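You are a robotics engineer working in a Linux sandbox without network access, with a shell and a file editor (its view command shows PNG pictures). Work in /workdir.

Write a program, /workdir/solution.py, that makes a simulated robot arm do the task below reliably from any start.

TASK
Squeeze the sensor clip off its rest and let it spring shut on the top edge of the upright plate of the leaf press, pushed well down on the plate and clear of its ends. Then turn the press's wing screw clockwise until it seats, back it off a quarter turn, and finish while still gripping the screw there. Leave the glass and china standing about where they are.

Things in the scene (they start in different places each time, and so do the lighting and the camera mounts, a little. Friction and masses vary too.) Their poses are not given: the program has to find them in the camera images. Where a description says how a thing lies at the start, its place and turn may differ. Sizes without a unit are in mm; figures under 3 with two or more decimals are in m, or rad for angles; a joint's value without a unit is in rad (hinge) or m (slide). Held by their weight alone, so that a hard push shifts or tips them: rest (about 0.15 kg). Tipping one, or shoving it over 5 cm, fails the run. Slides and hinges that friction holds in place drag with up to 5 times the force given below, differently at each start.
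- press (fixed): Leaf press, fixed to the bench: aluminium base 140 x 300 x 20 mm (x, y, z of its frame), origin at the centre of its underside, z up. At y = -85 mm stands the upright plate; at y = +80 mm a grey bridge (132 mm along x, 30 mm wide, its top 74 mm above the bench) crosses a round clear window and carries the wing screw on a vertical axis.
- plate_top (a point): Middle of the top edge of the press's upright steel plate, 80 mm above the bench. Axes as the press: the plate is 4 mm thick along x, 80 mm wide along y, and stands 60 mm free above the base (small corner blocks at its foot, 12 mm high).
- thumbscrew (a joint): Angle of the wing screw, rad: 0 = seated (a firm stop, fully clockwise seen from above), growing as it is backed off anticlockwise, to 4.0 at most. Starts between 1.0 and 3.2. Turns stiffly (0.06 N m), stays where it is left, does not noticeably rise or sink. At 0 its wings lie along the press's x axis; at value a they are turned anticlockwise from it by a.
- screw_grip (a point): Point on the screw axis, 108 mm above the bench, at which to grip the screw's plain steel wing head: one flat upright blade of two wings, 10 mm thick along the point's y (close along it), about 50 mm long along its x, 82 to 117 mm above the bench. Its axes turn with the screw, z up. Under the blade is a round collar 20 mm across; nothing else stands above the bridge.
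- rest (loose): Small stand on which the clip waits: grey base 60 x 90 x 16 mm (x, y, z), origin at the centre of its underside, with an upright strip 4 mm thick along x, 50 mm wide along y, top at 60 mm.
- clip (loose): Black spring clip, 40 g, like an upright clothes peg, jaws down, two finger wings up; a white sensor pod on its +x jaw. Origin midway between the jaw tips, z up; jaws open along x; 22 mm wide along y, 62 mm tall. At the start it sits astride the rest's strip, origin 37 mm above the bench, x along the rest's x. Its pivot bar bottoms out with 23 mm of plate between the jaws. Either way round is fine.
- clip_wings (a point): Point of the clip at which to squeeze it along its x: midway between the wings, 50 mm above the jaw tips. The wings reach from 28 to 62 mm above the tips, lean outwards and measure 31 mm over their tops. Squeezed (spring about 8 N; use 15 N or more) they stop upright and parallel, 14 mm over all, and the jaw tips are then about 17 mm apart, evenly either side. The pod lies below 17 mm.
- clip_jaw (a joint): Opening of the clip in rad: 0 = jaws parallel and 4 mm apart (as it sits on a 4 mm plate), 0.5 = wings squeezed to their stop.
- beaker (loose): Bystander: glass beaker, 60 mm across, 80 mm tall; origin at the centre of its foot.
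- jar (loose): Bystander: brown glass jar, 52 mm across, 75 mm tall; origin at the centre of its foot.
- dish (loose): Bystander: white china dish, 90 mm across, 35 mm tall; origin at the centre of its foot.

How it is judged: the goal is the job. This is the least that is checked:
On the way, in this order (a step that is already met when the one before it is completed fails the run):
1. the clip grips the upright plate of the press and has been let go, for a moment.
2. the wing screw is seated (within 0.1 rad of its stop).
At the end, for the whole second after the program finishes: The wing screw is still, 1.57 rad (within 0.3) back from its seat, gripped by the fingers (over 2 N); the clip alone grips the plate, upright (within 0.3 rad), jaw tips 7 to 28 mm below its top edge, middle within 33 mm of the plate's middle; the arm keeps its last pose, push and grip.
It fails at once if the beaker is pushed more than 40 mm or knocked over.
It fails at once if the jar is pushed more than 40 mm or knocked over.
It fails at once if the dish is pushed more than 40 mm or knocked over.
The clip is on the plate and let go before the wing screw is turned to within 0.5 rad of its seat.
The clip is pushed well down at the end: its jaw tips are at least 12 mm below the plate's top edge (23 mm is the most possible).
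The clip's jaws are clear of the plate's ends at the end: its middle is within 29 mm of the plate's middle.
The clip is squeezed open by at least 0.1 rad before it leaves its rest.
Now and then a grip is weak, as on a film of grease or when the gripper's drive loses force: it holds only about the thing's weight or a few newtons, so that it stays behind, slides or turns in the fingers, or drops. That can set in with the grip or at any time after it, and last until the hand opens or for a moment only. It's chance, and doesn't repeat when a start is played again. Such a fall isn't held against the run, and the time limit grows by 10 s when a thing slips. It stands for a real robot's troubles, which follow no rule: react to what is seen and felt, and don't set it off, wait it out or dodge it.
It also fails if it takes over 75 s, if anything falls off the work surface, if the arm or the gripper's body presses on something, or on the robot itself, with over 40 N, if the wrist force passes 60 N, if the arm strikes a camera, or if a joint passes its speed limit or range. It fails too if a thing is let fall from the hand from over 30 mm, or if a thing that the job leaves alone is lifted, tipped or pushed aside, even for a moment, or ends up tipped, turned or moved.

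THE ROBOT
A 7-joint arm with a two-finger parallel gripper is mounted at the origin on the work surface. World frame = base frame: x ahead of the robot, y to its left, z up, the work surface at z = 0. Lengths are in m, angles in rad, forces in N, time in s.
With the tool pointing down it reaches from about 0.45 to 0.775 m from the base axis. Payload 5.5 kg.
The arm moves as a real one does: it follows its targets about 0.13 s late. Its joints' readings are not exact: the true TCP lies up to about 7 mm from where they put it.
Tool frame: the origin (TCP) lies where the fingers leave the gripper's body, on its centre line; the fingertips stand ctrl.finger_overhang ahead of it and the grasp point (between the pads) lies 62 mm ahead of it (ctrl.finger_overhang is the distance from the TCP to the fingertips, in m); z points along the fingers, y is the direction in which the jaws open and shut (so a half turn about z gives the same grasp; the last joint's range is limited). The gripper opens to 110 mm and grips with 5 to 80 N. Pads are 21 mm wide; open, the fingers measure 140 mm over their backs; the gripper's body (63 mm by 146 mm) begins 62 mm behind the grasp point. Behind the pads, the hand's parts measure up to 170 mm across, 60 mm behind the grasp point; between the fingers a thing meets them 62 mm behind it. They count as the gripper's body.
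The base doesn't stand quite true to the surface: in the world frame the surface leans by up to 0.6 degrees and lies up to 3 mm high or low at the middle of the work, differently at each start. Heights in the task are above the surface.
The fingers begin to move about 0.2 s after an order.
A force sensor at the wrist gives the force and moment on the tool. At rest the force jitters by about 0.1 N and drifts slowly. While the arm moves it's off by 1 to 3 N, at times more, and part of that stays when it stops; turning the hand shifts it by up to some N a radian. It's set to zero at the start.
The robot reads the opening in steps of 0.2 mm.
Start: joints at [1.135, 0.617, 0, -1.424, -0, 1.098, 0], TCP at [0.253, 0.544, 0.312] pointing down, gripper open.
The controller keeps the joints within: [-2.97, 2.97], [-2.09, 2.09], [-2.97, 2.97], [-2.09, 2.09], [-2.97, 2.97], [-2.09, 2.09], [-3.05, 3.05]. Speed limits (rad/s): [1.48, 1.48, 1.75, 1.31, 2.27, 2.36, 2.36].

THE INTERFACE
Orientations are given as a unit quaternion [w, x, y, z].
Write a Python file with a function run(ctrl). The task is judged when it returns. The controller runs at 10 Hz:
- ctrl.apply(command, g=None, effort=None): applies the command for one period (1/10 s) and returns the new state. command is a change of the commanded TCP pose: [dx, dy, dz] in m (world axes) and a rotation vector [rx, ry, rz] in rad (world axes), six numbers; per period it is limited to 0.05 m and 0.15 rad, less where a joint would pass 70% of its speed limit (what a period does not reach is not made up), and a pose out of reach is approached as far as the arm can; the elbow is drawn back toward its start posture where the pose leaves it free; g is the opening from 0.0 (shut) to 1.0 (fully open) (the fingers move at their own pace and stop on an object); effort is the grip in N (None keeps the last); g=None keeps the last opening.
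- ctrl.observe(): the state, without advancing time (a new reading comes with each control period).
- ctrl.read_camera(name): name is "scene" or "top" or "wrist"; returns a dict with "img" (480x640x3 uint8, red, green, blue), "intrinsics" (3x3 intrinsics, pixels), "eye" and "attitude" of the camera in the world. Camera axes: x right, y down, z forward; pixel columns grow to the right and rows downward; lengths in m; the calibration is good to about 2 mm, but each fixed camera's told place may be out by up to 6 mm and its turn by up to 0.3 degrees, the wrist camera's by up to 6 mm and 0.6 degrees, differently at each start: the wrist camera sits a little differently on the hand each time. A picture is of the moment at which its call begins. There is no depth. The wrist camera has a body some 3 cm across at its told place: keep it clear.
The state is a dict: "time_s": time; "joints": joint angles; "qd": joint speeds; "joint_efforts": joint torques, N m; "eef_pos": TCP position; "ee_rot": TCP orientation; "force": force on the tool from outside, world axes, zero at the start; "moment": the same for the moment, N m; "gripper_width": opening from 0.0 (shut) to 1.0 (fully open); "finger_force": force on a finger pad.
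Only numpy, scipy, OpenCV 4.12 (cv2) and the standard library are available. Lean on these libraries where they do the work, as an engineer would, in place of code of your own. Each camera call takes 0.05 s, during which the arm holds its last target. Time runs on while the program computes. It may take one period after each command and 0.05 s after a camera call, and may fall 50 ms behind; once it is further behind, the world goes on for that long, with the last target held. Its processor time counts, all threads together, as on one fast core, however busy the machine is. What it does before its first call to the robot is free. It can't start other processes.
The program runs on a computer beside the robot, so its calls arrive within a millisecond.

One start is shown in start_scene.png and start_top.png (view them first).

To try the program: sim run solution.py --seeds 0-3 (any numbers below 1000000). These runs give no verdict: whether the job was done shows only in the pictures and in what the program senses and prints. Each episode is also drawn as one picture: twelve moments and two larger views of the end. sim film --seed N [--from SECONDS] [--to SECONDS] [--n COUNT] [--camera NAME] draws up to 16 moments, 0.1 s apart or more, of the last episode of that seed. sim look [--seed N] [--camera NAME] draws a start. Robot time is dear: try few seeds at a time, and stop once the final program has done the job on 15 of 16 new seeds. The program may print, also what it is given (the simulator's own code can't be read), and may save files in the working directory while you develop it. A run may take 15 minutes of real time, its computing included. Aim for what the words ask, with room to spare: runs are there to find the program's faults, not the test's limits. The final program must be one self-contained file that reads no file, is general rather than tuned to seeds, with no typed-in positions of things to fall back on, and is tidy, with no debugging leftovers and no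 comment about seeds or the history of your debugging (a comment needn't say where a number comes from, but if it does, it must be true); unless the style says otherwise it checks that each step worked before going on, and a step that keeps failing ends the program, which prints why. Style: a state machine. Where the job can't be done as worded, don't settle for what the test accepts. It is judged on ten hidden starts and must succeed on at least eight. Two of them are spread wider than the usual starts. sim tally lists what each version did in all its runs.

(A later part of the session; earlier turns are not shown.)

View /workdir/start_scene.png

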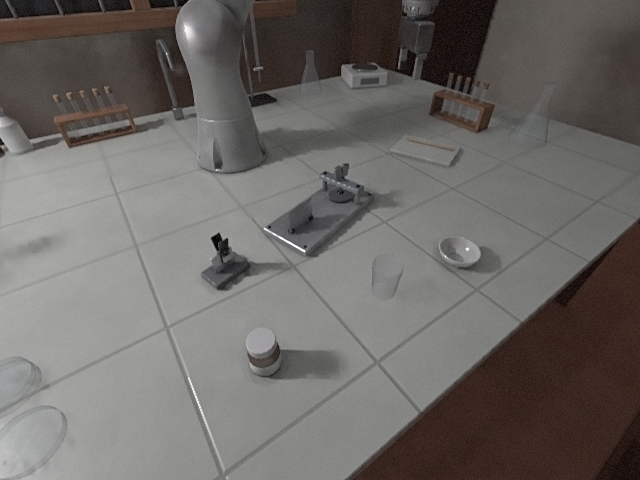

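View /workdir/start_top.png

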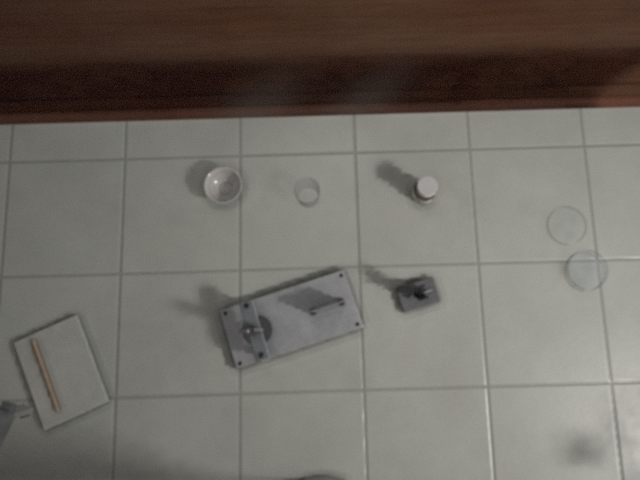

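```bash
cd /workdir; python3 - <<'E'
import re
s=open('p1.py').read()
s=re.sub(r"^ *print\('.*\n","",s,flags=re.M)
a=s.index("    best, best_score = None, 0\n    for yaw");b=s.index("def find_bolts")
s=s[:a]+'''    score = np.zeros_like(tone)
    for yaw in np.arange(0, PI, PI / 24):
        c, s = np.cos(yaw), np.sin(yaw)
        beyond = np.maximum(abs(c * du + s * dv) - REST_BASE.half[0],
                            abs(c * dv - s * du) - REST_BASE.half[1])
        inside, rim, ring = beyond < 0, abs(beyond + 5 * MM) < 4 * MM, abs(beyond - 5 * MM) < 4 * MM
        kernel = ring / ring.sum() - (inside / inside.sum() + rim / rim.sum()) / 2
        score = np.maximum(score, cv2.filter2D(tone, -1, kernel.astype(np.float32)) * free)
    if score.max() < 0.1:
        raise StepFailed("the top camera does not show the rest")
    rows, cols = np.nonzero((score == cv2.dilate(score, np.ones((41, 41)))) & (score > 0.7 * score.max()))
    return [frame((xs[cols[i]], ys[rows[i]], press[2, 3])) for i in np.argsort(-score[rows, cols])[:2]]


'''+s[b:]
s=s.replace('"""Rough pose of the rest: the best dark oblong of its size beside the press."""','"""Likely places of the rest, best first: dark oblongs of its size, off the press."""')
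s=s.replace("self_hiding","of_hand")
open('p1.py','w').write(s)
s=open('p2.py').read()
s=re.sub(r"^ *print\('.*\n","",s,flags=re.M)
s=s.replace("ok=arm.move","arm.move").replace(' rad",score)',' rad")')
s=s.replace("43 * MM, 56 * MM","43 * MM, 49 * MM")
s=s.replace("self.rest = spot_rest(top, self.press)","self.rest_guesses = spot_rest(top, self.press)")
s=s.replace("        self.press = self.rest = None\n","        self.press = self.rest = None\n        self.rest_guesses = []\n")
s=s.replace('''        heading = azimuth(self.rest) + PI - 1.3 + self.other_way("find_clip")
        above = pointing_down(carry(self.rest, 0.17 * Z), heading)
''','''        guess = self.rest_guesses[self.failures["find_clip"] % len(self.rest_guesses)]
        heading = azimuth(guess) + PI - 1.3 + self.other_way("find_clip")
        above = pointing_down(carry(guess, 0.17 * Z), heading)
''').replace("find_clip_on_rest(views[0], self.rest)","find_clip_on_rest(views[0], guess)")
s=s.replace("        self.rest = rest\n","        self.rest, self.rest_guesses = rest, [rest]\n")
s=s.replace('''                raise StepFailed("the clip has dropped on the way", self.find_fallen_clip)
''','''                near = np.linalg.norm((self.last_held - self.pick[:3, 3])[:2]) < 10 * MM
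                raise StepFailed("the clip has dropped on the way",
                                 self.locate_clip if near else self.find_fallen_clip)
''')
open('p2.py','w').write(s)
E
sh mk.sh; sed -n '/^# -* the arm/,$p' solution.py; awk 'length>110' solution.py; wc -l solution.py; python3 -m pyflakes solution.py
```

```bash
cd /workdir; sed -n '1,/^# -* the arm/p' solution.py
```

```text
# ---------------------------------------------------------------- the arm

PERIOD = 0.1
WRIST_LIMIT = 3.0
WRIST_BEHIND = 0.27         # from the grasp point back to the arm's wrist
COLLISION_FORCE = 25
DOWN = frame(rotvec=PI * X)


def pointing_down(pos, heading):
    return frame(pos, heading * Z) @ DOWN


def raised(pose, height):
    return frame(height * Z) @ pose


def within_reach(pose):
    radius = np.hypot(*pose[:2, 3])
    out = pose.copy()
    out[:2, 3] *= np.clip(radius, 0.45, 0.75) / radius
    return out


def backed_off(hand, distance):
    return hand @ frame(-distance * Z)


def can_stand(hand, width, obstacles):
    """Whether the arm reaches this hand pose, with fingers, body, camera and wrist clear."""
    if not 0.43 < np.hypot(*carry(hand, -WRIST_BEHIND * Z)[:2]) < 0.77 or abs(wrist_angle(hand)) > 2.7:
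        return False
    parts = hand_model(width)[:2] + [box((-32, 32), (-85, 85), (-130, -60)),
                                     box((-90, -50), (-30, 15), (-145, -105)),
                                     box((-55, 55), (-55, 55), (-260, -160))]
    points = np.vstack([carry(hand @ b.pose, grid(*(np.linspace(-h, h, int(h / (3 * MM)) + 2)
                                                    for h in b.half))[:, :3]) for b in parts])
    return not any(within(points, solid, MM).any() for solid in obstacles)


def azimuth(pose):
    return np.arctan2(pose[1, 3], pose[0, 3])


def wrist_angle(hand):
    """About where the last joint stands with the hand at this pose."""
    return wrap(azimuth(hand) + PI / 2 - np.arctan2(hand[1, 1], hand[0, 1]))


def half_turned(hand):
    return hand @ frame(rotvec=PI * Z)


class Arm:
    """Moves the hand, whose frame is the tool's with its origin at the grasp point."""

    def __init__(self, ctrl):
        self.ctrl = ctrl
        self.state = ctrl.observe()
        self.target = self.hand
        self.mount_error = np.zeros(6)

    @property
    def hand(self):
        return frame_of(self.state["eef_pos"], self.state["ee_rot"]) @ frame(GRASP_AHEAD * Z)

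    @property
    def width(self):
        return self.state["gripper_width"] * FULL_OPENING

    @property
    def force(self):
        return np.array(self.state["force"])

    def step(self, target=None, width=None, effort=None):
        target = self.target if target is None else target
        old, new = (pose @ frame(-GRASP_AHEAD * Z) for pose in (self.target, target))
        turn = Rotation.from_matrix(new[:3, :3] @ old[:3, :3].T).as_rotvec()
        opening = None if width is None else width / FULL_OPENING
        self.state = self.ctrl.apply(np.r_[new[:3, 3] - old[:3, 3], turn], opening, effort)
        self.target = target

    def wait(self, periods):
        for _ in range(periods):
            self.step()

    def settle(self):
        for _ in range(8):
            before = self.hand
            self.step()
            moved = inverse(before) @ self.hand
            if np.linalg.norm(moved[:3, 3]) < 0.3 * MM and turn_of(moved) < 0.002:
                break

    def path(self, goal, speed, turn_rate):
        """Poses of a smooth straight move that keeps the last joint inside its range."""
        start = self.target
        shift = goal[:3, 3] - start[:3, 3]
        joint = self.state["joints"][6]
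        wrist = joint + wrap(wrist_angle(start) - joint)
        spin = azimuth(goal) - wrist_angle(goal) - azimuth(start) + wrist
        tilt = Rotation.from_matrix((inverse(frame(rotvec=spin * Z) @ start) @ goal)[:3, :3]).as_rotvec()
        duration = max(np.linalg.norm(shift) / speed, abs(spin) / turn_rate, np.linalg.norm(tilt) / 0.7)
        n = int(np.ceil(duration / PERIOD))
        pace = np.convolve(np.ones(max(n, 1)), np.ones(min(3, n + 1)))
        for t in np.cumsum(pace) / pace.sum():
            pose = frame(rotvec=t * spin * Z) @ start @ frame(rotvec=t * tilt)
            pose[:3, 3] = start[:3, 3] + t * shift
            yield pose

    def move(self, goal, speed=0.3, turn_rate=1.3, width=None, watch=None, settle=True):
        """Move to the goal; stops short and returns False once watch() is true."""
        limit = np.linalg.norm(self.force) + COLLISION_FORCE
        for _ in range(3):
            for pose in self.path(goal, speed, turn_rate):
                self.step(pose, width)
                if watch and watch():
                    self.step(self.hand)
                    return False
                if np.linalg.norm(self.force) > limit:
                    self.step(self.hand)
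                    raise StepFailed("the hand has run into something")
            if not settle:
                return True
            self.settle()
            miss = inverse(goal) @ self.hand
            if np.linalg.norm(miss[:3, 3]) < MM and turn_of(miss) < 0.01:
                return True
            if watch and watch():
                self.step(self.hand)
                return False
            self.target = self.hand
        raise StepFailed("the arm does not reach its goal")

    def touching(self, limit):
        """A watch for a change of the wrist force from what it is now."""
        before = self.force
        return lambda: np.linalg.norm(self.force - before) > limit

    def holds(self, width, effort):
        """Whether the fingers press firmly on something of this width."""
        return abs(self.width - width) < 1.5 * MM and self.state["finger_force"] > 0.6 * effort

    def rise(self, height):
        """Go straight up to the height, if the hand is below it."""
        self.target = self.hand
        if self.target[2, 3] < height - 2 * MM:
            self.move(raised(self.target, height - self.target[2, 3]), 0.15, settle=False)

    def fingers(self, width, effort=None):
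        """Open or shut the fingers and wait until they stop."""
        self.step(width=width, effort=effort)
        self.wait(2)
        for _ in range(25):
            before = self.width
            self.step()
            if abs(self.width - before) < 0.3 * MM:
                break

    def look(self, camera="wrist"):
        self.state = self.ctrl.observe()
        shot = self.ctrl.read_camera(camera)
        if camera != "wrist":
            return View(shot)
        return View(shot, self.hand, self.width).correct(self.mount_error)


# ---------------------------------------------------------------- the job

MAX_FAILURES = 4            # of one state, before the program gives up
CLEAR_HEIGHT = 0.155        # of the grasp point, with the fingertips above everything
CAMERA_OFFSET = 70 * MM     # along the hand's x, puts the wrist camera where the hand was

CLIP_GRIP = frame(49 * MM * Z) @ frame(rotvec=PI / 2 * Z) @ DOWN
CLIP_EFFORT = 20
WINGS_SQUEEZED, WINGS_EASED, WINGS_CAGED, WINGS_FREE = 13.5 * MM, 26 * MM, 43 * MM, 49 * MM

CLIP_BREADTH, WING = 21.5 * MM, 3 * MM
PLAY = 9 * MM               # between the fingers and a part of a fallen clip, both sides together
PROP_LEAN = 0.13
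# Places on the side of the press's base to lean a clip on; x points into the base.
PROPS = [frame(np.array([x, y, 0]) * MM, turn * Z) for x, y, turn in
         ((-42, -150, PI / 2), (-70, -10, 0), (42, -150, PI / 2), (70, -10, PI))]

SCREW_GRIP_HEIGHT = 103 * MM
SCREW_EFFORT = 45
BLADE, BLADE_FREE = 10 * MM, 40 * MM
LEAST_SCREW_ANGLE = 0.53    # the half turn from here covers every start of the screw
SEAT_TORQUE = 0.3           # N m above the running torque
SENSOR_TO_GRASP = 0.15


def handiest(hands, wrist=0.7):
    """The hand pose that leaves the last joint nearest to the given angle."""
    return min(hands, key=lambda hand: abs(wrist_angle(hand) - wrist)
               + 10 * (abs(wrist_angle(hand)) > WRIST_LIMIT))


def leaning_on(prop, gap):
    """Pose of a clip that leans towards a prop, with its jaw tips this far from it."""
    return prop @ frame(-gap * X, PROP_LEAN * Y)


class Job:
    """The state machine: each state does one step, checks it and returns the next state."""

    def __init__(self, ctrl):
        self.arm = Arm(ctrl)
        self.home = self.arm.hand
        self.failures = Counter()
        self.press = self.rest = None
        self.rest_guesses = []
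        self.locate_clip = self.find_clip   # the state that looks where the clip last was
        self.clip = None                    # its pose there
        self.pick = None                    # the hand's pose for taking it
        self.held = None                    # its pose in the hand
        self.perch = None                   # the height of what is under it while it is held
        self.last_held = None               # where the hand last had it
        self.searched = []                  # places where it has been looked for in vain
        self.prop = None                    # where to lean it, if it has fallen on a wing
        self.screw_views = []
        self.angle = None                   # of the screw, and of the hand when on it
        self.seat = None                    # the angle at which the stop was felt
        self.free_load = None               # wrist force and moment before gripping the screw

    def run(self):
        state = self.survey
        while state:
            name = state.__name__
            print(f"{self.arm.state['time_s']:5.1f} s  {name}")
            try:
                state = state()
            except StepFailed as failure:
                self.failures[name] += 1
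                if self.failures[name] >= MAX_FAILURES:
                    print(f"Giving up, {name} keeps failing: {failure}")
                    return
                print(f"         {name} failed: {failure}")
                state = failure.then or state
        print("Done: the clip is on the plate and the screw is a quarter turn off its seat.")

    def other_way(self, name):
        """A turn of the hand that gives each new try of a state a new point of view."""
        return (0, 0.5, -0.5, 0.9)[self.failures[name]]

    def let_go(self, width):
        if self.arm.width < width - 2 * MM:
            self.arm.step(self.arm.hand)
            self.arm.fingers(width)
        self.arm.rise(CLEAR_HEIGHT)

    # -- the scene

    def survey(self):
        """Find the press and the rest, and calibrate the wrist camera."""
        arm = self.arm
        if self.failures["survey"]:
            arm.move(self.home)
        top, views = arm.look("top"), [arm.look()]
        press = spot_press(top)
        above = pointing_down(carry(press, 0.26 * Z), heading_of(press) + self.other_way("survey") / 2)
        above = handiest([above, half_turned(above)], 0)
        arm.move(within_reach(above))
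        views.append(arm.look())
        above = pointing_down(carry(press @ SCREW_AXIS, 0.19 * Z), heading_of(above) - 0.9)
        arm.move(within_reach(above @ frame(0.7 * CAMERA_OFFSET * X)))
        views.append(arm.look())
        arm.mount_error, self.press = calibrate(views, press)
        self.screw_views = [view.correct(arm.mount_error) for view in views[1:]]
        self.rest_guesses = spot_rest(top, self.press)
        return self.find_clip

    # -- the clip

    def squeezing(self):
        return self.arm.holds(WINGS_SQUEEZED, CLIP_EFFORT)

    def empty_handed(self):
        if self.arm.width < WINGS_SQUEEZED / 2:
            return True
        if self.squeezing():
            self.last_held = self.arm.hand[:3, 3]
        return False

    def check_squeeze(self):
        if self.empty_handed():
            raise StepFailed("the clip has slipped out of the fingers", self.locate_clip)
        if not self.squeezing():
            raise StepFailed("the grip is too weak to keep the clip open", self.regrip_clip)

    def aim_at(self, clip):
        self.clip = clip
        self.pick = handiest([clip @ CLIP_GRIP, half_turned(clip @ CLIP_GRIP)])

    def find_clip(self):
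        """Look at the clip on its rest, from above and from where the grip starts."""
        arm = self.arm
        self.let_go(WINGS_FREE)
        guess = self.rest_guesses[self.failures["find_clip"] % len(self.rest_guesses)]
        heading = azimuth(guess) + PI - 1.3 + self.other_way("find_clip")
        above = pointing_down(carry(guess, 0.17 * Z), heading)
        arm.move(within_reach(above @ frame(0.5 * CAMERA_OFFSET * X)), width=FULL_OPENING)
        views = [arm.look()]
        rest, clip = find_clip_on_rest(views[0], guess)
        self.aim_at(clip)
        arm.move(raised(self.pick, 45 * MM), width=70 * MM)
        views.append(arm.look())
        clip, score = fit_clip_astride(views, clip)
        if score < FAIR_MATCH:
            raise StepFailed("no clip is seen on the rest",
                             None if self.held is None else self.find_fallen_clip)
        self.rest, self.rest_guesses = rest, [rest]
        self.perch = (rest @ STRIP_TOP)[2, 3]
        self.aim_at(clip)
        return self.grip_clip

    def grip_clip(self):
        arm = self.arm
        if not arm.move(self.pick, 0.08, width=min(arm.width, WINGS_FREE), watch=arm.touching(8)):
            raise StepFailed("the fingers met something beside the clip", self.locate_clip)
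        arm.fingers(0, CLIP_EFFORT)
        if not self.squeezing():
            raise StepFailed(f"the fingers stopped {arm.width / MM:.0f} mm apart", self.locate_clip)
        self.held = inverse(self.pick) @ self.clip
        self.last_held = self.pick[:3, 3]
        return self.lift_clip

    def lift_clip(self):
        """Lift a little, see that the clip has come along, and lift it clear."""
        arm = self.arm
        start = arm.target
        arm.move(raised(start, 10 * MM), 0.08, watch=lambda: not self.squeezing())
        self.check_squeeze()
        held = fit_clip_in_hand(arm.look(), self.held)
        if np.linalg.norm((held - self.held)[:3, 3]) > 5 * MM:
            arm.move(raised(start, 4 * MM), 0.02, watch=arm.touching(4))
            raise StepFailed("the clip slides in the fingers", self.locate_clip)
        clear = self.press[2, 3] + 0.1 + np.linalg.norm(self.held[:3, 3]) - arm.target[2, 3]
        arm.move(raised(arm.target, max(clear, 0)), 0.12, settle=False,
                 watch=lambda: not self.squeezing())
        self.check_squeeze()
        return self.carry_clip

    def regrip_clip(self):
        """Stand the clip on what is under it, with the fingers round it, and grip anew."""
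        arm = self.arm
        self.held = inverse(self.pick) @ self.clip
        low = raised(arm.hand, min(self.perch - (arm.hand @ self.held)[2, 3], 0))
        touched = arm.touching(2.5)
        arm.move(low, 0.02, watch=lambda: touched() or self.empty_handed())
        if self.empty_handed():
            raise StepFailed("the clip has slipped out of the fingers", self.locate_clip)
        arm.fingers(WINGS_CAGED)
        arm.move(low, 0.04, watch=arm.touching(4))
        arm.fingers(0, CLIP_EFFORT)
        self.check_squeeze()
        self.held = fit_clip_in_hand(arm.look(), self.held)
        return self.lift_clip

    def hand_at_plate(self, press, depth):
        """The hand's pose that puts the held clip's jaw tips this far below the plate's top."""
< truncated lines 362-396 >
...the jaws did not go over the plate", self.regrip_clip)
        arm.fingers(WINGS_EASED)
        arm.move(self.hand_at_plate(press, CLIP_DEPTH + 6 * MM), 0.012, watch=arm.touching(4))
        return self.check_clip

    def check_clip(self):
        """Let go and see from two sides that the clip sits well; if not, take it again."""
        arm = self.arm
        self.let_go(WINGS_FREE)
        self.aim_at(self.press @ PLATE_TOP @ frame(-CLIP_DEPTH * Z))
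        above = raised(self.pick, 50 * MM)
        arm.move(above, width=FULL_OPENING)
        views = [arm.look()]
        arm.move(within_reach(raised(above, 15 * MM) @ frame(0.85 * CAMERA_OFFSET * X)))
        views.append(arm.look())
        plate = refit_press(views, self.press) @ PLATE_TOP
        clip, score = fit_clip_astride(views, plate @ frame(-CLIP_DEPTH * Z))
        if score < FAIR_MATCH:
            raise StepFailed("no clip is seen on the plate", self.find_fallen_clip)
        on_plate = inverse(plate) @ clip
        along, depth, lean = on_plate[1, 3], -on_plate[2, 3], lean_of(on_plate)
        print(f"         clip {depth / MM:.0f} mm deep, {along / MM:+.0f} mm along, leaning {lean:.2f} rad")
        if depth < 17 * MM or abs(along) > 20 * MM or lean > 0.15:
            self.aim_at(clip)
            arm.move(raised(self.pick, 40 * MM))
            raise StepFailed("the clip does not sit well", self.grip_clip)
        return self.find_screw

    # -- a clip that has fallen

    def fixtures(self):
        """The bench, the bases of the press and the rest, and then what stands on those."""
        bench = box((-900, 900), (-900, 900), (-50, 0), pose=self.press)
        return ([bench] + placed([PRESS_BASE], self.press) + placed([REST_BASE, REST_STRIP], self.rest)
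                + placed(PRESS_UPPER + [PRESS_POSTS, SCREW_SWEEP], self.press))

    def floor_at(self, place):
        return max(carry(base.pose, base.half * Z)[2] for base in self.fixtures()[:3]
                   if within(np.r_[place[:2], base.pose[2, 3]], base))

    def find_fallen_clip(self):
        """Look round where the clip was lost, then closely from its side."""
        arm = self.arm
        self.locate_clip = self.find_fallen_clip
        self.let_go(WINGS_FREE)
        above = frame((*self.last_held[:2], 0.27))
        above = pointing_down(above[:3, 3], azimuth(above) + PI + 2 * self.other_way("find_fallen_clip"))
        arm.move(within_reach(above), width=FULL_OPENING)
        views = [arm.look()]
        fits = [fit_lying_clip(views, place, self.floor_at(place)) for place in dark_places(views[0], 0.03)]
        places = [carry(clip, 30 * MM * Z) for _, clip in fits]
        doubts = [0.07 * rank + 0.2 * sum(np.linalg.norm(place - old) < 30 * MM for old in self.searched)
                  for rank, place in enumerate(places)]
        best = np.argmax([score - doubt for (score, _), doubt in zip(fits, doubts)])
        clip, place = fits[best][1], places[best]
        beside = pointing_down((*place[:2], CLEAR_HEIGHT), np.arctan2(clip[1, 2], clip[0, 2]) + PI / 2)
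        arm.move(within_reach(handiest([beside, half_turned(beside)], 0) @ frame(-40 * MM * X)))
        views.append(arm.look())
        score, self.clip = fit_lying_clip(views, place, self.floor_at(place))
        if score < FAIR_MATCH:
            self.searched.append(place)
            raise StepFailed("no fallen clip is seen")
        self.perch = self.clip[2, 3]
        return self.reach_for_wings if abs(self.clip[2, 1]) > 0.7 else self.pick_up_by_wing

    def come_near(self, hand, width):
        """Bring the hand down to where it can slide along its fingers to the given pose."""
        near = backed_off(hand, 45 * MM)
        self.arm.move(raised(near, max(CLEAR_HEIGHT + 20 * MM - near[2, 3], 0)), turn_rate=1.0,
                      width=width, settle=False)
        self.arm.move(near, 0.12)

    def take(self, hand, thickness):
        """Grip a part of the fallen clip that has this thickness."""
        self.come_near(hand, thickness + PLAY)
        if not self.arm.move(hand, 0.06, watch=self.arm.touching(6)):
            raise StepFailed("the fingers met something beside the clip", self.find_fallen_clip)
        self.arm.fingers(0, CLIP_EFFORT)
        self.check_hold(thickness)

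    def check_hold(self, thickness):
        if not self.arm.holds(thickness, CLIP_EFFORT):
            raise StepFailed(f"the fingers are {self.arm.width / MM:.0f} mm apart", self.find_fallen_clip)
        self.last_held = self.arm.hand[:3, 3]

    def slanted_grip(self, clip):
        """A hand pose with room to squeeze a clip on its side, or None."""
        solids = self.fixtures()
        for up, slant, turn in product((8 * MM, 11 * MM), (0.8, 1.0, 0.65), (1, -1)):
            hand = clip @ frame(46 * MM * Z + up * Y, -slant * X) @ frame(rotvec=turn * PI / 2 * Z) @ DOWN
            if can_stand(hand, WINGS_CAGED + 4 * MM, solids):
                return hand
        return None

    def reach_for_wings(self):
        """A clip on its side can be squeezed as it lies, with the hand slanting."""
        self.pick = self.slanted_grip(self.clip)
        if self.pick is None:
            return self.shift_clip
        self.come_near(self.pick, WINGS_CAGED + 4 * MM)
        return self.grip_clip

    def plan_shift(self):
        """A pinch on one wing, and a pose nearby at which the clip can be squeezed."""
        solids, middle = self.fixtures(), carry(self.clip, 30 * MM * Z)
        pinches = [frame(CLIP_PIVOT * Z, side * (0.25 - JAW_SHUT / 2) * Y)
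                   @ frame(np.array([side * 4.8, 13, 32]) * MM, PI / 2 * X) @ frame(rotvec=turn * PI / 2 * Z)
                   for side, turn in product((1, -1), repeat=2)]
        pinches = [pinch for pinch in pinches if can_stand(self.clip @ pinch, WING + PLAY, solids)]
        extent = grid((-18 * MM, 0, 18 * MM), z=np.linspace(-5 * MM, 65 * MM, 6))[:, :3]
        for far, yaw, way in product((40 * MM, 80 * MM), (0, 1, -1), np.arange(8) * PI / 4):
            place = middle + far * np.array([np.cos(way), np.sin(way), 0])
            place[2] += self.floor_at(place) - self.floor_at(middle)
            clip = frame(place, yaw * Z) @ frame(-middle) @ self.clip
            points = carry(clip, extent)
            if (any(abs(self.floor_at(point) - self.floor_at(place)) > 5 * MM for point in points)
                    or any(within(points, solid, 5 * MM).any() for solid in solids[3:])):
                continue
            for pinch in pinches:
                if can_stand(clip @ pinch, WING + PLAY, solids) and self.slanted_grip(clip) is not None:
                    return pinch, clip
        raise StepFailed("the hand cannot get at the fallen clip", self.find_fallen_clip)

    def shift_clip(self):
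        """Move a clip on its side by one wing, away from what leaves the fingers no room."""
        arm = self.arm
        pinch, clip = self.plan_shift()
        self.take(self.clip @ pinch, WING)
        height = max(self.clip[2, 3], clip[2, 3]) + 25 * MM
        for pose in (self.clip, clip):
            arm.move(raised(pose @ pinch, height - pose[2, 3]), 0.12, settle=False)
        self.check_hold(WING)
        arm.move(raised(clip @ pinch, 2 * MM), 0.05, watch=arm.touching(4))
        self.clip, self.perch = clip, clip[2, 3]
        self.let_go(WING + PLAY)
        return self.reach_for_wings

    def plan_propping(self):
        """A grip on the upper wing and a place on the press, both with room for the hand."""
        solids = self.fixtures()
        grips = [frame((-out, 0, 46 * MM), (slant + PI / 2) * Y) @ frame(rotvec=turn * Z)
                 for out in (12 * MM, 19 * MM) for slant in (0.7, 0.9, 0.5, 0.3, 0.1) for turn in (0, PI)]
        grips = [grip for grip in grips if can_stand(self.clip @ grip, CLIP_BREADTH + PLAY, solids)]
        for prop in (self.press @ prop for prop in PROPS):
            upright = pointing_down(carry(prop, (-20 * MM, 0, 47 * MM)), heading_of(prop) + PI / 2)
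            if can_stand(handiest([upright, half_turned(upright)]), 70 * MM, solids):
                for grip in grips:
                    if all(can_stand(leaning_on(prop, gap) @ grip, BLADE_FREE, solids)
                           for gap in (10 * MM, 45 * MM)):
                        return grip, prop
        raise StepFailed("the hand cannot get at the fallen clip", self.find_fallen_clip)

    def pick_up_by_wing(self):
        """A clip on one wing cannot be squeezed: take it by the edges of the upper wing."""
        grip, self.prop = self.plan_propping()
        self.take(self.clip @ grip, CLIP_BREADTH)
        self.held = inverse(grip)
        self.arm.rise(CLEAR_HEIGHT + 20 * MM)
        return self.prop_clip

    def prop_clip(self):
        """Stand the clip on the bench, feel for the press's base and leave it leaning there."""
        arm = self.arm
        hand = leaning_on(self.prop, 24 * MM) @ inverse(self.held)
        arm.move(raised(hand, arm.target[2, 3] - hand[2, 3]), turn_rate=1.0, settle=False,
                 watch=lambda: self.check_hold(CLIP_BREADTH))
        arm.move(raised(hand, 8 * MM), 0.15, watch=lambda: self.check_hold(CLIP_BREADTH))
        if arm.move(raised(hand, -10 * MM), 0.01, watch=arm.touching(2.5)):
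            print("         the bench was not felt")
        arm.move(raised(arm.target, 1.5 * MM))
        if arm.move(frame(24 * MM * self.prop[:3, 0]) @ arm.target, 0.012, watch=arm.touching(2.5)):
            print("         the press's base was not felt")
        self.check_hold(CLIP_BREADTH)
        self.clip = arm.hand @ self.held
        arm.fingers(BLADE_FREE)
        arm.move(backed_off(arm.target, 40 * MM), 0.1, settle=False)
        arm.rise(0.12)
        return self.grip_propped_clip

    def grip_propped_clip(self):
        """Close in loosely on the leaning clip's wings, draw it upright and squeeze it."""
        arm = self.arm
        foot = (inverse(self.prop) @ self.clip)[0, 3]
        self.aim_at(self.prop @ frame((foot - 7 * MM, 0, 0)))
        around = frame(13 * MM * self.prop[:3, 0] - 8 * MM * Z) @ self.pick
        arm.move(raised(around, 65 * MM), turn_rate=0.9, width=60 * MM)
        if not arm.move(around, 0.08, watch=arm.touching(6)):
            raise StepFailed("the fingers met something beside the clip", self.find_fallen_clip)
        arm.fingers(WINGS_CAGED + 4 * MM)
        arm.move(self.pick, 0.03)
        self.perch = self.prop[2, 3]
        return self.grip_clip

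    # -- the screw

    def hand_at_screw(self, press):
        """The grip on the blade that leaves the last joint most room for the turn to come."""
        hand = press @ SCREW_AXIS @ frame(SCREW_GRIP_HEIGHT * Z, self.angle * Z) @ DOWN
        goal = -0.2 if self.seat is None else self.seat + PI / 2
        return handiest([hand, half_turned(hand)], (goal - self.angle) / 2)

    def find_screw(self):
        arm = self.arm
        self.let_go(BLADE_FREE)
        if self.angle is None:
            seen = find_screw_angle(self.screw_views, self.press)
            self.angle = LEAST_SCREW_ANGLE + (seen - LEAST_SCREW_ANGLE) % PI
        above = raised(self.hand_at_screw(self.press), 55 * MM)
        arm.move(above, width=60 * MM)
        view = arm.look()
        self.press = refit_press([view], self.press)
        seen = find_screw_angle(self.screw_views + [view], self.press)
        self.angle += wrap(seen - self.angle, PI)
        hand = self.hand_at_screw(self.press)
        self.pick = handiest([hand, half_turned(hand)], wrist_angle(above))
        return self.grip_screw

    def grip_screw(self):
        arm = self.arm
        self.screw_views = []
        if abs(wrist_angle(self.pick) - wrist_angle(arm.target)) > 0.15:
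            arm.move(raised(self.pick, 55 * MM))
        if not arm.move(self.pick, 0.1, width=BLADE_FREE, watch=arm.touching(8)):
            raise StepFailed("the fingers met the wing head", self.find_screw)
        self.free_load = arm.force, np.array(arm.state["moment"])
        arm.fingers(0, SCREW_EFFORT)
        for _ in range(3):
            self.turn(0)
        return self.seat_screw if self.seat is None else self.back_off

    def turn(self, by):
        """Turn the gripped screw for one period, yielding to side loads."""
        arm = self.arm
        # Side loads are read from the moment, whose zero shifts less as the hand turns.
        moment = arm.state["moment"] - self.free_load[1]
        load = np.array([-moment[1] / SENSOR_TO_GRASP, moment[0] / SENSOR_TO_GRASP,
                         (arm.force - self.free_load[0])[2]])
        give = np.clip(load * [0.02, 0.02, 0.005], -0.4, 0.4) * MM
        arm.step(frame(give) @ arm.target @ frame(rotvec=-by * Z))
        self.angle += by
        if not arm.holds(BLADE, SCREW_EFFORT):
            raise StepFailed("the grip on the screw is weak", self.find_screw)
        if np.linalg.norm(load) > 35:
            raise StepFailed("the hand is off the screw's axis", self.find_screw)
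        if -np.sign(by) * arm.state["joints"][6] > WRIST_LIMIT - 0.05:
            raise StepFailed("the last joint has no more room", self.find_screw)

    def hand_angle(self):
        """The screw's angle as the hand on it stands now, behind its target."""
        return self.angle + wrap(heading_of(inverse(self.press) @ self.arm.hand) - self.angle, PI)

    def seat_screw(self):
        """Turn clockwise, slowly near the expected stop, until the torque jumps."""
        running, step = [], 0
        while self.angle > -0.25:
            step = min(step + 0.03, 0.1, max(0.015, (self.angle - 0.05) / 3))
            self.turn(-step)
            torque = self.arm.state["moment"][2] - self.free_load[1][2]
            if torque > np.median(running[-10:] or [0.3]) + SEAT_TORQUE and self.hand_angle() < 0.1:
                self.seat = self.hand_angle()
                print(f"         seat felt at {self.seat:+.2f} rad, {torque:.2f} N m")
                return self.back_off
            running.append(torque)
        self.angle += PI
        raise StepFailed("no stop here, so it lies half a turn further on")

    def back_off(self):
        step = 0
        while abs(left := self.seat + PI / 2 - self.angle) > 1e-3:
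            step = min(step + 0.03, 0.1, max(0.02, abs(left) / 2), abs(left))
            self.turn(np.sign(left) * step)
        return self.hold_screw

    def hold_screw(self):
        for _ in range(4):
            self.turn(0)
        self.arm.wait(3)
        if not self.arm.holds(BLADE, SCREW_EFFORT):
            raise StepFailed("the grip on the screw is weak", self.find_screw)
        if abs(self.hand_angle() - self.seat - PI / 2) > 0.08:
            raise StepFailed("the hand fell short of the quarter turn", self.find_screw)
        return None


def run(ctrl):
    Job(ctrl).run()
        steps = grid(span(3 * MM, 1.5 * MM), span(3 * MM, 1.5 * MM), span(8 * MM, 2 * MM), rz=span(0.14, 0.07))
1226 solution.py
```

```text
"""Clip the sensor onto the leaf press, then seat its wing screw and back it off.

The top camera gives rough places. The wrist camera, calibrated against the finger
pads and the press's bolts, gives exact ones. The wrist force confirms each contact.
Lengths are in m and angles in rad, unless a name or comment says otherwise.
"""
from collections import Counter, namedtuple
from copy import copy
from itertools import combinations, product

import cv2
import numpy as np
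from scipy.optimize import least_squares
from scipy.spatial.transform import Rotation

cv2.setNumThreads(1)

MM = 1e-3
PI = np.pi
X, Y, Z = np.eye(3)


class StepFailed(Exception):
    """A step did not have its effect; `then` may name the state that deals with that."""

    def __init__(self, why, then=None):
        super().__init__(why)
        self.then = then


# ---------------------------------------------------------------- geometry

def frame(pos=(0, 0, 0), rotvec=(0, 0, 0)):
    t = np.eye(4)
    t[:3, :3] = cv2.Rodrigues(np.array(rotvec, float))[0]
    t[:3, 3] = pos
    return t


def frame_of(pos, quat):
    return frame(pos, Rotation.from_quat(quat, scalar_first=True).as_rotvec())


def nudge(pose, step):
    """The pose, shifted and turned in its own axes by a six-vector."""
    return pose @ frame(step[:3], step[3:6])


def carry(pose, points):
    return np.asarray(points) @ pose[:3, :3].T + pose[:3, 3]


def inverse(pose):
    return np.linalg.inv(pose)


def heading_of(pose):
    return np.arctan2(pose[1, 0], pose[0, 0])


def lean_of(pose):
    return np.arccos(np.clip(pose[2, 2], -1, 1))


def turn_of(pose):
    return np.linalg.norm(cv2.Rodrigues(pose[:3, :3])[0])


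def wrap(angle, period=2 * PI):
    return (angle + period / 2) % period - period / 2


def unit(v):
    return v / (np.linalg.norm(v, axis=-1, keepdims=True) + 1e-12)


def span(limit, step):
    n = round(limit / step)
    return np.arange(-n, n + 1) * step


def grid(x=(0,), y=(0,), z=(0,), rx=(0,), ry=(0,), rz=(0,)):
    return np.stack(np.meshgrid(x, y, z, rx, ry, rz), -1).reshape(-1, 6).astype(float)


# ---------------------------------------------------------------- models

# shade: -1 darker than its surroundings, 0 unknown, None only hides other parts
Box = namedtuple("Box", "pose half shade")


def box(xs, ys, zs, shade=None, pose=np.eye(4)):
    """A box from its extents in mm, in the axes of the given pose."""
    ends = np.array([xs, ys, zs]) * MM
    return Box(pose @ frame(ends.mean(1)), abs(ends[:, 1] - ends[:, 0]) / 2, shade)


def placed(boxes, pose):
    return [Box(pose @ b.pose, b.half, b.shade) for b in boxes]


GRASP_AHEAD = 62 * MM
FULL_OPENING = 110 * MM

# x, y, z of the top and radius of each dark bolt head of the press
BOLTS = MM * np.array([[x, y, 22, 5] for y in (137.2, -137.2) for x in (-57.6, 57.6)]
                      + [[x, 79.9, 75, 6.2] for x in (-54.8, 54.8)])
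PRESS_BASE = box((-70, 70), (-150, 150), (0, 20))
PRESS_UPPER = [box((-66, 66), (65, 95), (62, 74)), box((-2, 2), (-125, -45), (20, 80))]
PRESS_POSTS = box((-66, 66), (65, 95), (20, 62))
SCREW_SWEEP = box((-27, 27), (53, 107), (74, 117))
PLATE_TOP = frame((0, -85 * MM, 80 * MM))
SCREW_AXIS = frame((0, 80 * MM, 0))
REST_BASE = box((-30, 30), (-45, 45), (0, 16), 0)
REST_STRIP = box((-2, 2), (-25, 25), (16, 60))
STRIP_TOP = frame((0, 0, 60 * MM))
CLIP_DEPTH = 23 * MM
CLIP_PIVOT = 27 * MM
JAW_SHUT, JAW_ON_PLATE, JAW_SQUEEZED = -0.15, 0.0, 0.5


def pad_model(width):
    """The finger pads, about the grasp point."""
    w = width / 2 / MM
    return [box((-9.7, 11.3), (s * w, s * (w + 3)), (-14, 12), -1) for s in (1, -1)]


def hand_model(width):
    """What the hand hides from the wrist camera, about the grasp point."""
    w = width / 2 / MM
    fingers = [box((-11, 11), (s * (w + 3), s * (w + 14)), (-62, 12)) for s in (1, -1)]
    pads = [b._replace(shade=None) for b in pad_model(width)]
    return fingers + pads + [box((-18, 18), (-90, 90), (-100, -62))]


def clip_model(jaw):
    parts = []
    for side in (0, PI):
        half = frame(CLIP_PIVOT * Z, side * Z) @ frame(rotvec=-jaw / 2 * Y)
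        parts.append(box((3.2, 6.4), (-10.5, 10.5), (-1, 36.5), -1, half @ frame(rotvec=0.25 * Y)))
        parts.append(box((2, 4.8), (-10.5, 10.5), (-27, 0), -1, half))
    return parts + [box((-4, 4), (-12, 12), (23, 30))]


def wing_head_model():
    lean = frame((11.1 * MM, 0, 100.5 * MM), 0.225 * Y)
    return [box((-9.5, 9.5), (-4.3, 4.3), (-16.5, 16.5), 0, frame(rotvec=side * Z) @ lean)
            for side in (0, PI)]


def within(points, solid, margin=0):
    return (abs(carry(inverse(solid.pose), points)) < solid.half + margin).all(-1)


def hidden(points, eye, boxes):
    """Which points lie behind, or in, one of the boxes."""
    out = np.zeros(len(points), bool)
    for b in boxes:
        back = inverse(b.pose)
        start = carry(back, eye)
        ray = carry(back, points) - start + 1e-12
        half = b.half - 0.1 * MM
        t0, t1 = (-half - start) / ray, (half - start) / ray
        enter, leave = np.minimum(t0, t1).max(1), np.maximum(t0, t1).min(1)
        out |= (enter < leave) & (enter < 1) & (leave > 0)
    return out


# ---------------------------------------------------------------- pictures

def sample(image, pixels):
    """Bilinear lookup at an array of pixels of shape (rows, columns, 2)."""
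    return cv2.remap(image, np.ascontiguousarray(pixels, np.float32), None, cv2.INTER_LINEAR)


class View:
    """A picture with the pose of its camera and, for the wrist camera, of the hand."""

    def __init__(self, shot, hand=None, width=None):
        self.grey = cv2.cvtColor(shot["img"], cv2.COLOR_RGB2GRAY).astype(np.float32)
        self.tone = np.log(cv2.GaussianBlur(self.grey, (0, 0), 0.8) + 25)
        self.slope = np.dstack([cv2.Sobel(self.tone, -1, 1, 0, scale=1 / 8),
                                cv2.Sobel(self.tone, -1, 0, 1, scale=1 / 8)])
        self.k = np.array(shot["intrinsics"])
        self.told = self.pose = frame_of(shot["eye"], shot["attitude"])
        self.hand, self.width = hand, width

    def correct(self, mount_error):
        self.pose = nudge(self.told, mount_error)
        return self

    def softened(self, sigma):
        """A copy whose edges are widened, for searches in coarse steps."""
        other = copy(self)
        other.slope = cv2.GaussianBlur(self.slope, (0, 0), sigma) * np.hypot(1, sigma / 1.5)
        return other

    def from_hand(self):
        """A copy in which the hand's frame takes the place of the world's."""
        other = copy(self)
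        other.pose, other.hand = inverse(self.hand) @ self.pose, np.eye(4)
        return other

    def project(self, points):
        local = (points - self.pose[:3, 3]) @ self.pose[:3, :3]
        return local[..., :2] / local[..., 2:] * self.k[0, 0] + self.k[:2, 2]

    def point_at(self, pixel, height):
        ray = self.pose[:3, :3] @ np.linalg.solve(self.k, [*pixel, 1])
        return self.pose[:3, 3] + ray * (height - self.pose[2, 3]) / ray[2]

    def sees(self, points, boxes=()):
        if self.hand is not None:
            boxes = list(boxes) + placed(hand_model(self.width), self.hand)
        pixels = self.project(points)
        inside = ((pixels > 3) & (pixels < np.array(self.grey.shape[::-1]) - 4)).all(1)
        return inside & ~hidden(points, self.pose[:3, 3], boxes)

    def flatten(self, plane, xs, ys):
        """The picture resampled on a plane: rows follow ys and columns follow xs."""
        u, v = np.meshgrid(xs, ys)
        pixels = self.project(carry(plane, np.dstack([u, v, 0 * u])))
        return cv2.remap(self.tone, pixels.astype(np.float32), None, cv2.INTER_LINEAR,
                         borderMode=cv2.BORDER_REPLICATE)


class Outline:
    """Points on the edges of a model that one view should show, with their normals."""

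    def __init__(self, view, model, pose, pitch, of_hand=False):
        eye = carry(inverse(pose), view.pose[:3, 3])
        points, along, outward, shade = [], [], [], []
        for b in (b for b in model if b.shade is not None):
            axes, local_eye = b.pose[:3, :3].T, carry(inverse(b.pose), eye)
            for (i, j), (si, sj) in product(combinations(range(3), 2), product((1, -1), repeat=2)):
                facing = int(si * local_eye[i] > b.half[i]) + int(sj * local_eye[j] > b.half[j])
                if facing == 0 or (facing == 2 and b.shade):
                    continue
                k = 3 - i - j
                n = max(1, round(2 * b.half[k] / pitch))
                middle = b.pose[:3, 3] + si * b.half[i] * axes[i] + sj * b.half[j] * axes[j]
                points += list(middle + np.outer((2 * np.arange(n) + 1) / n - 1, b.half[k] * axes[k]))
                along += n * [axes[k]]
                outward += n * [b.pose[:3, 3]]
                shade += n * [b.shade]
        points, along, outward = np.array(points), np.array(along), np.array(outward)
        pixels = view.project(carry(pose, points))
        tangent = view.project(carry(pose, points + along * MM)) - pixels
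        normal = unit(tangent[:, ::-1] * [1, -1])
        normal *= np.sign(((pixels - view.project(carry(pose, outward))) * normal).sum(1))[:, None]
        signed = np.array(shade) != 0
        # A dark part shows an edge only where no other part lies just beside or behind it.
        beside = points + 0.7 * MM * normal @ view.pose[:3, :2].T @ pose[:3, :3]
        keep = ~hidden(points, eye, model) & ~(signed & hidden(2 * beside - eye, eye, model))
        if not of_hand:
            keep &= view.sees(carry(pose, points))
            keep &= view.sees(carry(pose, 2 * beside - eye))
        self.view, self.points, self.normal = view, points[keep], normal[keep]
        self.signed = signed[keep]

    def contrast(self, pixels):
        """Brightness slope across the edges, for pixels of shape (any, points, 2)."""
        slope = (sample(self.view.slope, pixels) * self.normal).sum(-1)
        return np.where(self.signed, slope, abs(slope))

    def support(self, poses):
        """How much of the outline shows in the picture at each pose, in points."""
        points = self.points @ poses[:, :3, :3].transpose(0, 2, 1) + poses[:, None, :3, 3]
        return np.tanh(np.maximum(self.contrast(self.view.project(points)), 0) / 0.06).sum(1)

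    def snap(self, pose, reach):
        """The best edge within reach (pixels) of each point, and a weight for it."""
        pixels = self.view.project(carry(pose, self.points))
        offsets = span(reach, 0.25)
        slope = self.contrast(pixels + offsets[:, None, None] * self.normal)
        best = (slope * np.exp(-0.5 * (offsets[:, None] / reach) ** 2)).argmax(0)
        weight = np.tanh(np.maximum(slope[best, np.arange(len(best))], 0) / 0.06)
        return pixels + offsets[best, None] * self.normal, weight


def outlines(views, model, pose, pitch, **options):
    found = [Outline(v, model, pose, pitch, **options) for v in views]
    found = [o for o in found if len(o.points)]
    if not found:
        raise StepFailed("the thing looked for is out of sight")
    return found


def search(views, model, pose, steps, pitch=4 * MM, **options):
    """The best of the poses that the steps lead to, and its share of edges seen."""
    poses = np.tile(np.eye(4), (len(steps), 1, 1))
    poses[:, :3, :3] = Rotation.from_rotvec(steps[:, 3:]).as_matrix()
    poses[:, :3, 3] = steps[:, :3]
    poses = pose @ poses
    lines = outlines(views, model, pose, pitch, **options)
    score = sum(o.support(poses) for o in lines) / sum(len(o.points) for o in lines)
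    return poses[score.argmax()], score.max()


def refine(views, model, pose, freedom, pitch=2 * MM, **options):
    """Fit the model to the edges; freedom is the expected error in each of six axes."""
    freedom, x = np.array(freedom), np.zeros(6)
    for reach in (4, 2.5, 1.5):
        now = nudge(pose, x * freedom)
        lines = outlines(views, model, now, pitch, **options)
        targets = [o.snap(now, reach) for o in lines]

        def misfit(trial):
            at = nudge(pose, trial * freedom)
            return np.concatenate(
                [((o.view.project(carry(at, o.points)) - edge) * o.normal).sum(1) * weight
                 for o, (edge, weight) in zip(lines, targets)] + [trial])

        x = least_squares(misfit, x, loss="soft_l1", f_scale=0.7, max_nfev=5).x
    pose = nudge(pose, x * freedom)
    return pose, search(views, model, pose, grid(), pitch, **options)[1]


# ---------------------------------------------------------------- finding things

FAIR_MATCH, CLEAR_MATCH = 0.5, 0.7      # shares of a model's outline seen in the pictures


def bench_map(top, height, pitch):
    """The top picture resampled on a level plane over the arm's working area."""
    xs, ys = np.arange(0.25, 0.92, pitch), np.arange(-0.62, 0.62, pitch)
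    return top.flatten(frame(height * Z), xs, ys), xs, ys


def spot_map(tone, size):
    """Strength of small dark spots: the lesser curvature of the smoothed picture."""
    smooth = cv2.GaussianBlur(tone, (0, 0), size)
    xx, yy, xy = (cv2.Sobel(smooth, -1, *order) for order in ((2, 0), (0, 2), (1, 1)))
    return np.maximum((xx + yy) / 2 - np.hypot((xx - yy) / 2, xy), 0)


def spot_press(top):
    """Rough pose of the press from the pattern of its six bolts."""
    tone, xs, ys = bench_map(top, BOLTS[0, 2], 2 * MM)
    spots = spot_map(tone, 1.3)
    rows, cols = np.nonzero((spots == cv2.dilate(spots, np.ones((7, 7)))) & (spots > 0))
    order = np.argsort(-spots[rows, cols])[:40]
    peaks = np.c_[xs[cols[order]], ys[rows[order]]]
    gaps = peaks[None] - peaks[:, None]
    poses = []
    for i, j in combinations(range(4), 2):
        side, middle = (BOLTS[j] - BOLTS[i])[:2], (BOLTS[i] + BOLTS[j])[:3] / 2 * [1, 1, 0]
        for a, b in np.argwhere(abs(np.linalg.norm(gaps, axis=2) - np.linalg.norm(side)) < 6 * MM):
            yaw = np.arctan2(*gaps[a, b, ::-1]) - np.arctan2(*side[::-1])
            poses.append(frame([*(peaks[a] + peaks[b]) / 2, 0], yaw * Z) @ frame(-middle))
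    if poses:
        strength = cv2.dilate(spot_map(top.tone, 1.2), np.ones((3, 3)))
        pixels = top.project(np.array([carry(pose, BOLTS[:, :3]) for pose in poses]))
        scores = np.tanh(sample(strength, pixels) / 0.15).mean(1)
        if scores.max() > 0.4:
            return poses[scores.argmax()]
    raise StepFailed("the top camera does not show the press")


def spot_rest(top, press):
    """Likely places of the rest, best first: dark oblongs of its size, off the press."""
    pitch = 3 * MM
    tone, xs, ys = bench_map(top, 16 * MM, pitch)
    u, v = np.meshgrid(xs, ys)
    on_press = carry(inverse(press), np.dstack([u, v, 0 * u]))[..., :2]
    free = (abs(on_press) > PRESS_BASE.half[:2] + 20 * MM).any(-1)
    du, dv = np.meshgrid(span(63 * MM, pitch), span(63 * MM, pitch))
    score = np.zeros_like(tone)
    for yaw in np.arange(0, PI, PI / 24):
        c, s = np.cos(yaw), np.sin(yaw)
        beyond = np.maximum(abs(c * du + s * dv) - REST_BASE.half[0],
                            abs(c * dv - s * du) - REST_BASE.half[1])
        inside, rim, ring = beyond < 0, abs(beyond + 5 * MM) < 4 * MM, abs(beyond - 5 * MM) < 4 * MM
        kernel = ring / ring.sum() - (inside / inside.sum() + rim / rim.sum()) / 2
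        score = np.maximum(score, cv2.filter2D(tone, -1, kernel.astype(np.float32)) * free)
    if score.max() < 0.1:
        raise StepFailed("the top camera does not show the rest")
    rows, cols = np.nonzero((score == cv2.dilate(score, np.ones((41, 41)))) & (score > 0.7 * score.max()))
    return [frame((xs[cols[i]], ys[rows[i]], press[2, 3])) for i in np.argsort(-score[rows, cols])[:2]]


def find_bolts(view, press, reach):
    """Pairs of (bolt in the press's axes, its pixel) for the bolts seen in a wrist view."""
    pitch, found = 0.5 * MM, []
    for *centre, radius in BOLTS:
        plane = press @ frame(centre)
        corners = carry(plane, np.array([X, -X, Y, -Y]) * (radius + 2 * MM) + Z * MM)
        if not view.sees(corners, placed(PRESS_UPPER, press)).all():
            continue
        near, wide = span(radius + 3 * MM, pitch), span(radius + 3 * MM + reach, pitch)
        disc = np.clip((np.hypot(*np.meshgrid(near, near)) - radius) / pitch, -1, 1)
        match = cv2.matchTemplate(view.flatten(plane, wide, wide), disc.astype(np.float32),
                                  cv2.TM_CCOEFF_NORMED)
        _, score, _, (col, row) = cv2.minMaxLoc(match)
        if score < 0.7 or min(row, col) == 0 or max(row, col) == len(match) - 1:
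            continue
        peak = np.array([col, row], float)
        for axis, (a, b, c) in enumerate((match[row, col - 1:col + 2], match[row - 1:row + 2, col])):
            peak[axis] += 0.5 * (a - c) / (a - 2 * b + c)
        offset = (peak - (len(match) - 1) / 2) * pitch
        found.append((np.array(centre), view.project(carry(plane, [*offset, 0]))))
    return found


def find_pads(views):
    """Corners of the pads about the grasp point, and their pixels, from open-handed views."""
    pads = pad_model(views[0].width)
    still = [view.correct(np.zeros(6)).from_hand() for view in views]
    steps = grid(span(9 * MM, 0.75 * MM), span(9 * MM, 0.75 * MM), span(7.5 * MM, 1.5 * MM))
    pose, _ = search(still[-2:], pads, np.eye(4), steps, 7 * MM, of_hand=True)
    pose, score = refine(still, pads, pose, 3 * [3 * MM] + 3 * [0.01], of_hand=True)
    if score < 0.4:
        raise StepFailed("the wrist camera does not show the finger pads")
    corners = np.vstack([carry(b.pose, b.half * np.array(list(product((1, -1), repeat=3))))
                         for b in pads])
    return corners, still[0].project(carry(pose, corners))


def calibrate(views, press):
    """Error of the wrist camera's mount and exact pose of the press, fitted together."""
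    corners, corner_pixels = find_pads(views)
    corners = carry(views[0].hand, corners)
    spread = np.array(3 * [4 * MM] + 3 * [0.007] + 3 * [10 * MM] + [0.01, 0.01, 0.05])
    x = np.zeros(12)

    def misfit(trial):
        step = trial * spread
        pose = nudge(press, step[6:])
        for view in views:
            view.correct(step[:6])
        return np.concatenate([view.project(carry(pose, bolt)) - pixel for view, bolt, pixel in seen]
                              + [(views[0].project(corners) - corner_pixels).ravel(), trial / 2])

    for reach in (20 * MM, 4 * MM):
        pose = nudge(press, (x * spread)[6:])
        seen = [(view, *bolt) for view in views for bolt in find_bolts(view, pose, reach)]
        x = least_squares(misfit, x, loss="soft_l1", max_nfev=15).x
        errors = np.linalg.norm(misfit(x)[:2 * len(seen)].reshape(-1, 2), axis=1)
    if (errors < 2).sum() < 7:
        raise StepFailed("the wrist camera does not show the bolts of the press")
    return (x * spread)[:6], nudge(press, (x * spread)[6:])


def refit_press(views, press):
    """The press shifted to agree with the bolts in views taken where the arm will work."""
    seen = [(view, *bolt) for view in views for bolt in find_bolts(view, press, 5 * MM)]
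    spread = np.array([2 * MM, 2 * MM, 0.5 * MM, 1e-4, 1e-4, 0.002])

    def misfit(trial):
        pose = nudge(press, trial * spread)
        return np.concatenate([view.project(carry(pose, bolt)) - pixel
                               for view, bolt, pixel in seen] + [trial / 2])

    x = least_squares(misfit, np.zeros(6), loss="soft_l1").x * spread
    return nudge(press, x)


def find_clip_on_rest(view, rough):
    """Poses of the rest and of the clip on it, from one wrist view above them."""
    soft, model = [view.softened(2.5)], clip_model(JAW_ON_PLATE)
    shifts = grid(span(27 * MM, 3 * MM), span(27 * MM, 3 * MM))
    bases = [search(soft, [REST_BASE], rough @ frame(rotvec=yaw * Z), shifts, 8 * MM)
             for yaw in np.arange(0, PI, PI / 24)]
    found = []
    for rest, _ in sorted(bases, key=lambda base: -base[1])[:4]:
        rest, rest_score = refine([view], [REST_BASE], rest, [4 * MM, 4 * MM, MM, 1e-4, 1e-4, 0.1], 5 * MM)
        steps = grid(span(6 * MM, MM), span(20 * MM, MM), rz=span(0.14, 0.07))
        clip, score = search([view], model, rest @ STRIP_TOP @ frame(-CLIP_DEPTH * Z), steps)
        found.append((score + rest_score / 2, rest, clip))
    return max(found, key=lambda f: f[0])[1:]


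def fit_clip_astride(views, guess):
    """Pose of a clip near the guess, which may be raised, leaning or shifted on its plate."""
    model, soft = clip_model(JAW_ON_PLATE), [view.softened(1.5) for view in views]
    wings = frame(50 * MM * Z)
    steps = grid(span(3 * MM, 1.5 * MM), span(14 * MM, 2 * MM), np.arange(-6, 23, 2) * MM)
    fits = []
    for lean in (0, 0.2, -0.2, 0.4, -0.4):
        pose = guess @ wings @ frame(rotvec=lean * X) @ inverse(wings)
        pose, _ = search(soft, model, pose, steps, 6 * MM)
        pose, _ = search(soft, model, pose, grid(span(2 * MM, MM), span(2 * MM, MM), span(2 * MM, MM),
                                                 rz=span(0.12, 0.06)))
        pose, score = refine(views, model, pose, 3 * [3 * MM] + [0.05, 0.005, 0.05])
        fits.append((score - 0.1 * abs(lean), pose))
        if score > CLEAR_MATCH:
            break
    return max(fits, key=lambda fit: fit[0])[::-1]


def dark_places(view, height, count=3):
    """Points at the given height under the darkest patches of a wrist view, hand aside."""
    tone = cv2.GaussianBlur(cv2.resize(view.tone, None, fx=0.25, fy=0.25, interpolation=cv2.INTER_AREA),
                            (0, 0), 2)
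    rows, cols = np.nonzero(tone == cv2.erode(tone, np.ones((9, 9))))
    order = np.argsort(tone[rows, cols])
    points = np.array([view.point_at(pixel, height) for pixel in 4 * np.c_[cols, rows][order] + 1.5])
    return points[view.sees(points)][:count]


def fit_lying_clip(views, place, floor):
    """Score and pose of a shut clip lying near the place, on a wing or on its side."""
    model, soft = clip_model(JAW_SHUT), [view.softened(2.5) for view in views]
    middle = frame(-30 * MM * Z)
    shifts = grid(span(18 * MM, 3 * MM), span(18 * MM, 3 * MM))
    fits = []
    for lie, yaw in product((1.42 * Y, PI / 2 * X), np.arange(0, 2 * PI, PI / 12)):
        flat = frame((*place[:2], floor + 13 * MM), yaw * Z)
        fits.append((*search(soft, placed(model, frame(rotvec=lie) @ middle), flat, shifts, 7 * MM), lie))
    best = []
    for flat, _, lie in sorted(fits, key=lambda fit: -fit[1])[:5]:
        lying = placed(model, frame(rotvec=lie) @ middle)
        steps = grid(span(3 * MM, 1.5 * MM), span(3 * MM, 1.5 * MM), span(8 * MM, 2 * MM), rz=span(0.14, 0.07))
        flat, _ = search(soft, lying, flat, steps, 5 * MM)
        flat, score = refine(views, lying, flat, 3 * [3 * MM] + [0.05, 0.1, 0.1], 3 * MM)
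        best.append((score, flat @ frame(rotvec=lie) @ middle))
    return max(best, key=lambda fit: fit[0])


def fit_clip_in_hand(view, held):
    """Pose of the squeezed clip in the hand, given where it was: it may slide down or swing."""
    if lean_of(held) < PI - 0.45:       # held at a slant, too much of it is hidden
        return held
    views, model = [view.from_hand()], clip_model(JAW_SQUEEZED)
    slides = grid(span(0.5 * MM, 0.5 * MM), z=np.arange(-22, 9) * MM)
    fits = []
    for swing in span(0.35, 0.07):
        pose, score = search(views, model, frame(rotvec=swing * Y) @ held, slides, 2 * MM)
        fits.append((score - 0.4 * abs(swing), pose))
    score, pose = max(fits, key=lambda fit: fit[0])
    unmoved = grid(span(0.5 * MM, 0.5 * MM), span(MM, MM), span(2 * MM, MM))
    return pose if score > search(views, model, held, unmoved, 2 * MM)[1] + 0.06 else held


def find_screw_angle(views, press):
    """Turn of the wing head from the press's x axis, between 0 and a half turn."""
    model, axis = wing_head_model(), press @ SCREW_AXIS
    fits = [search(views, model, axis @ frame(rotvec=angle * Z), grid(rz=span(0.12, 0.03)), 3 * MM)
            for angle in np.arange(0, PI, PI / 12)]
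    pose, score = max(fits, key=lambda fit: fit[1])
    if score < 1.15 * np.median([fit[1] for fit in fits]):
        raise StepFailed("the wrist camera does not show the wing head")
    return heading_of(inverse(axis) @ pose) % PI


# ---------------------------------------------------------------- the arm
```

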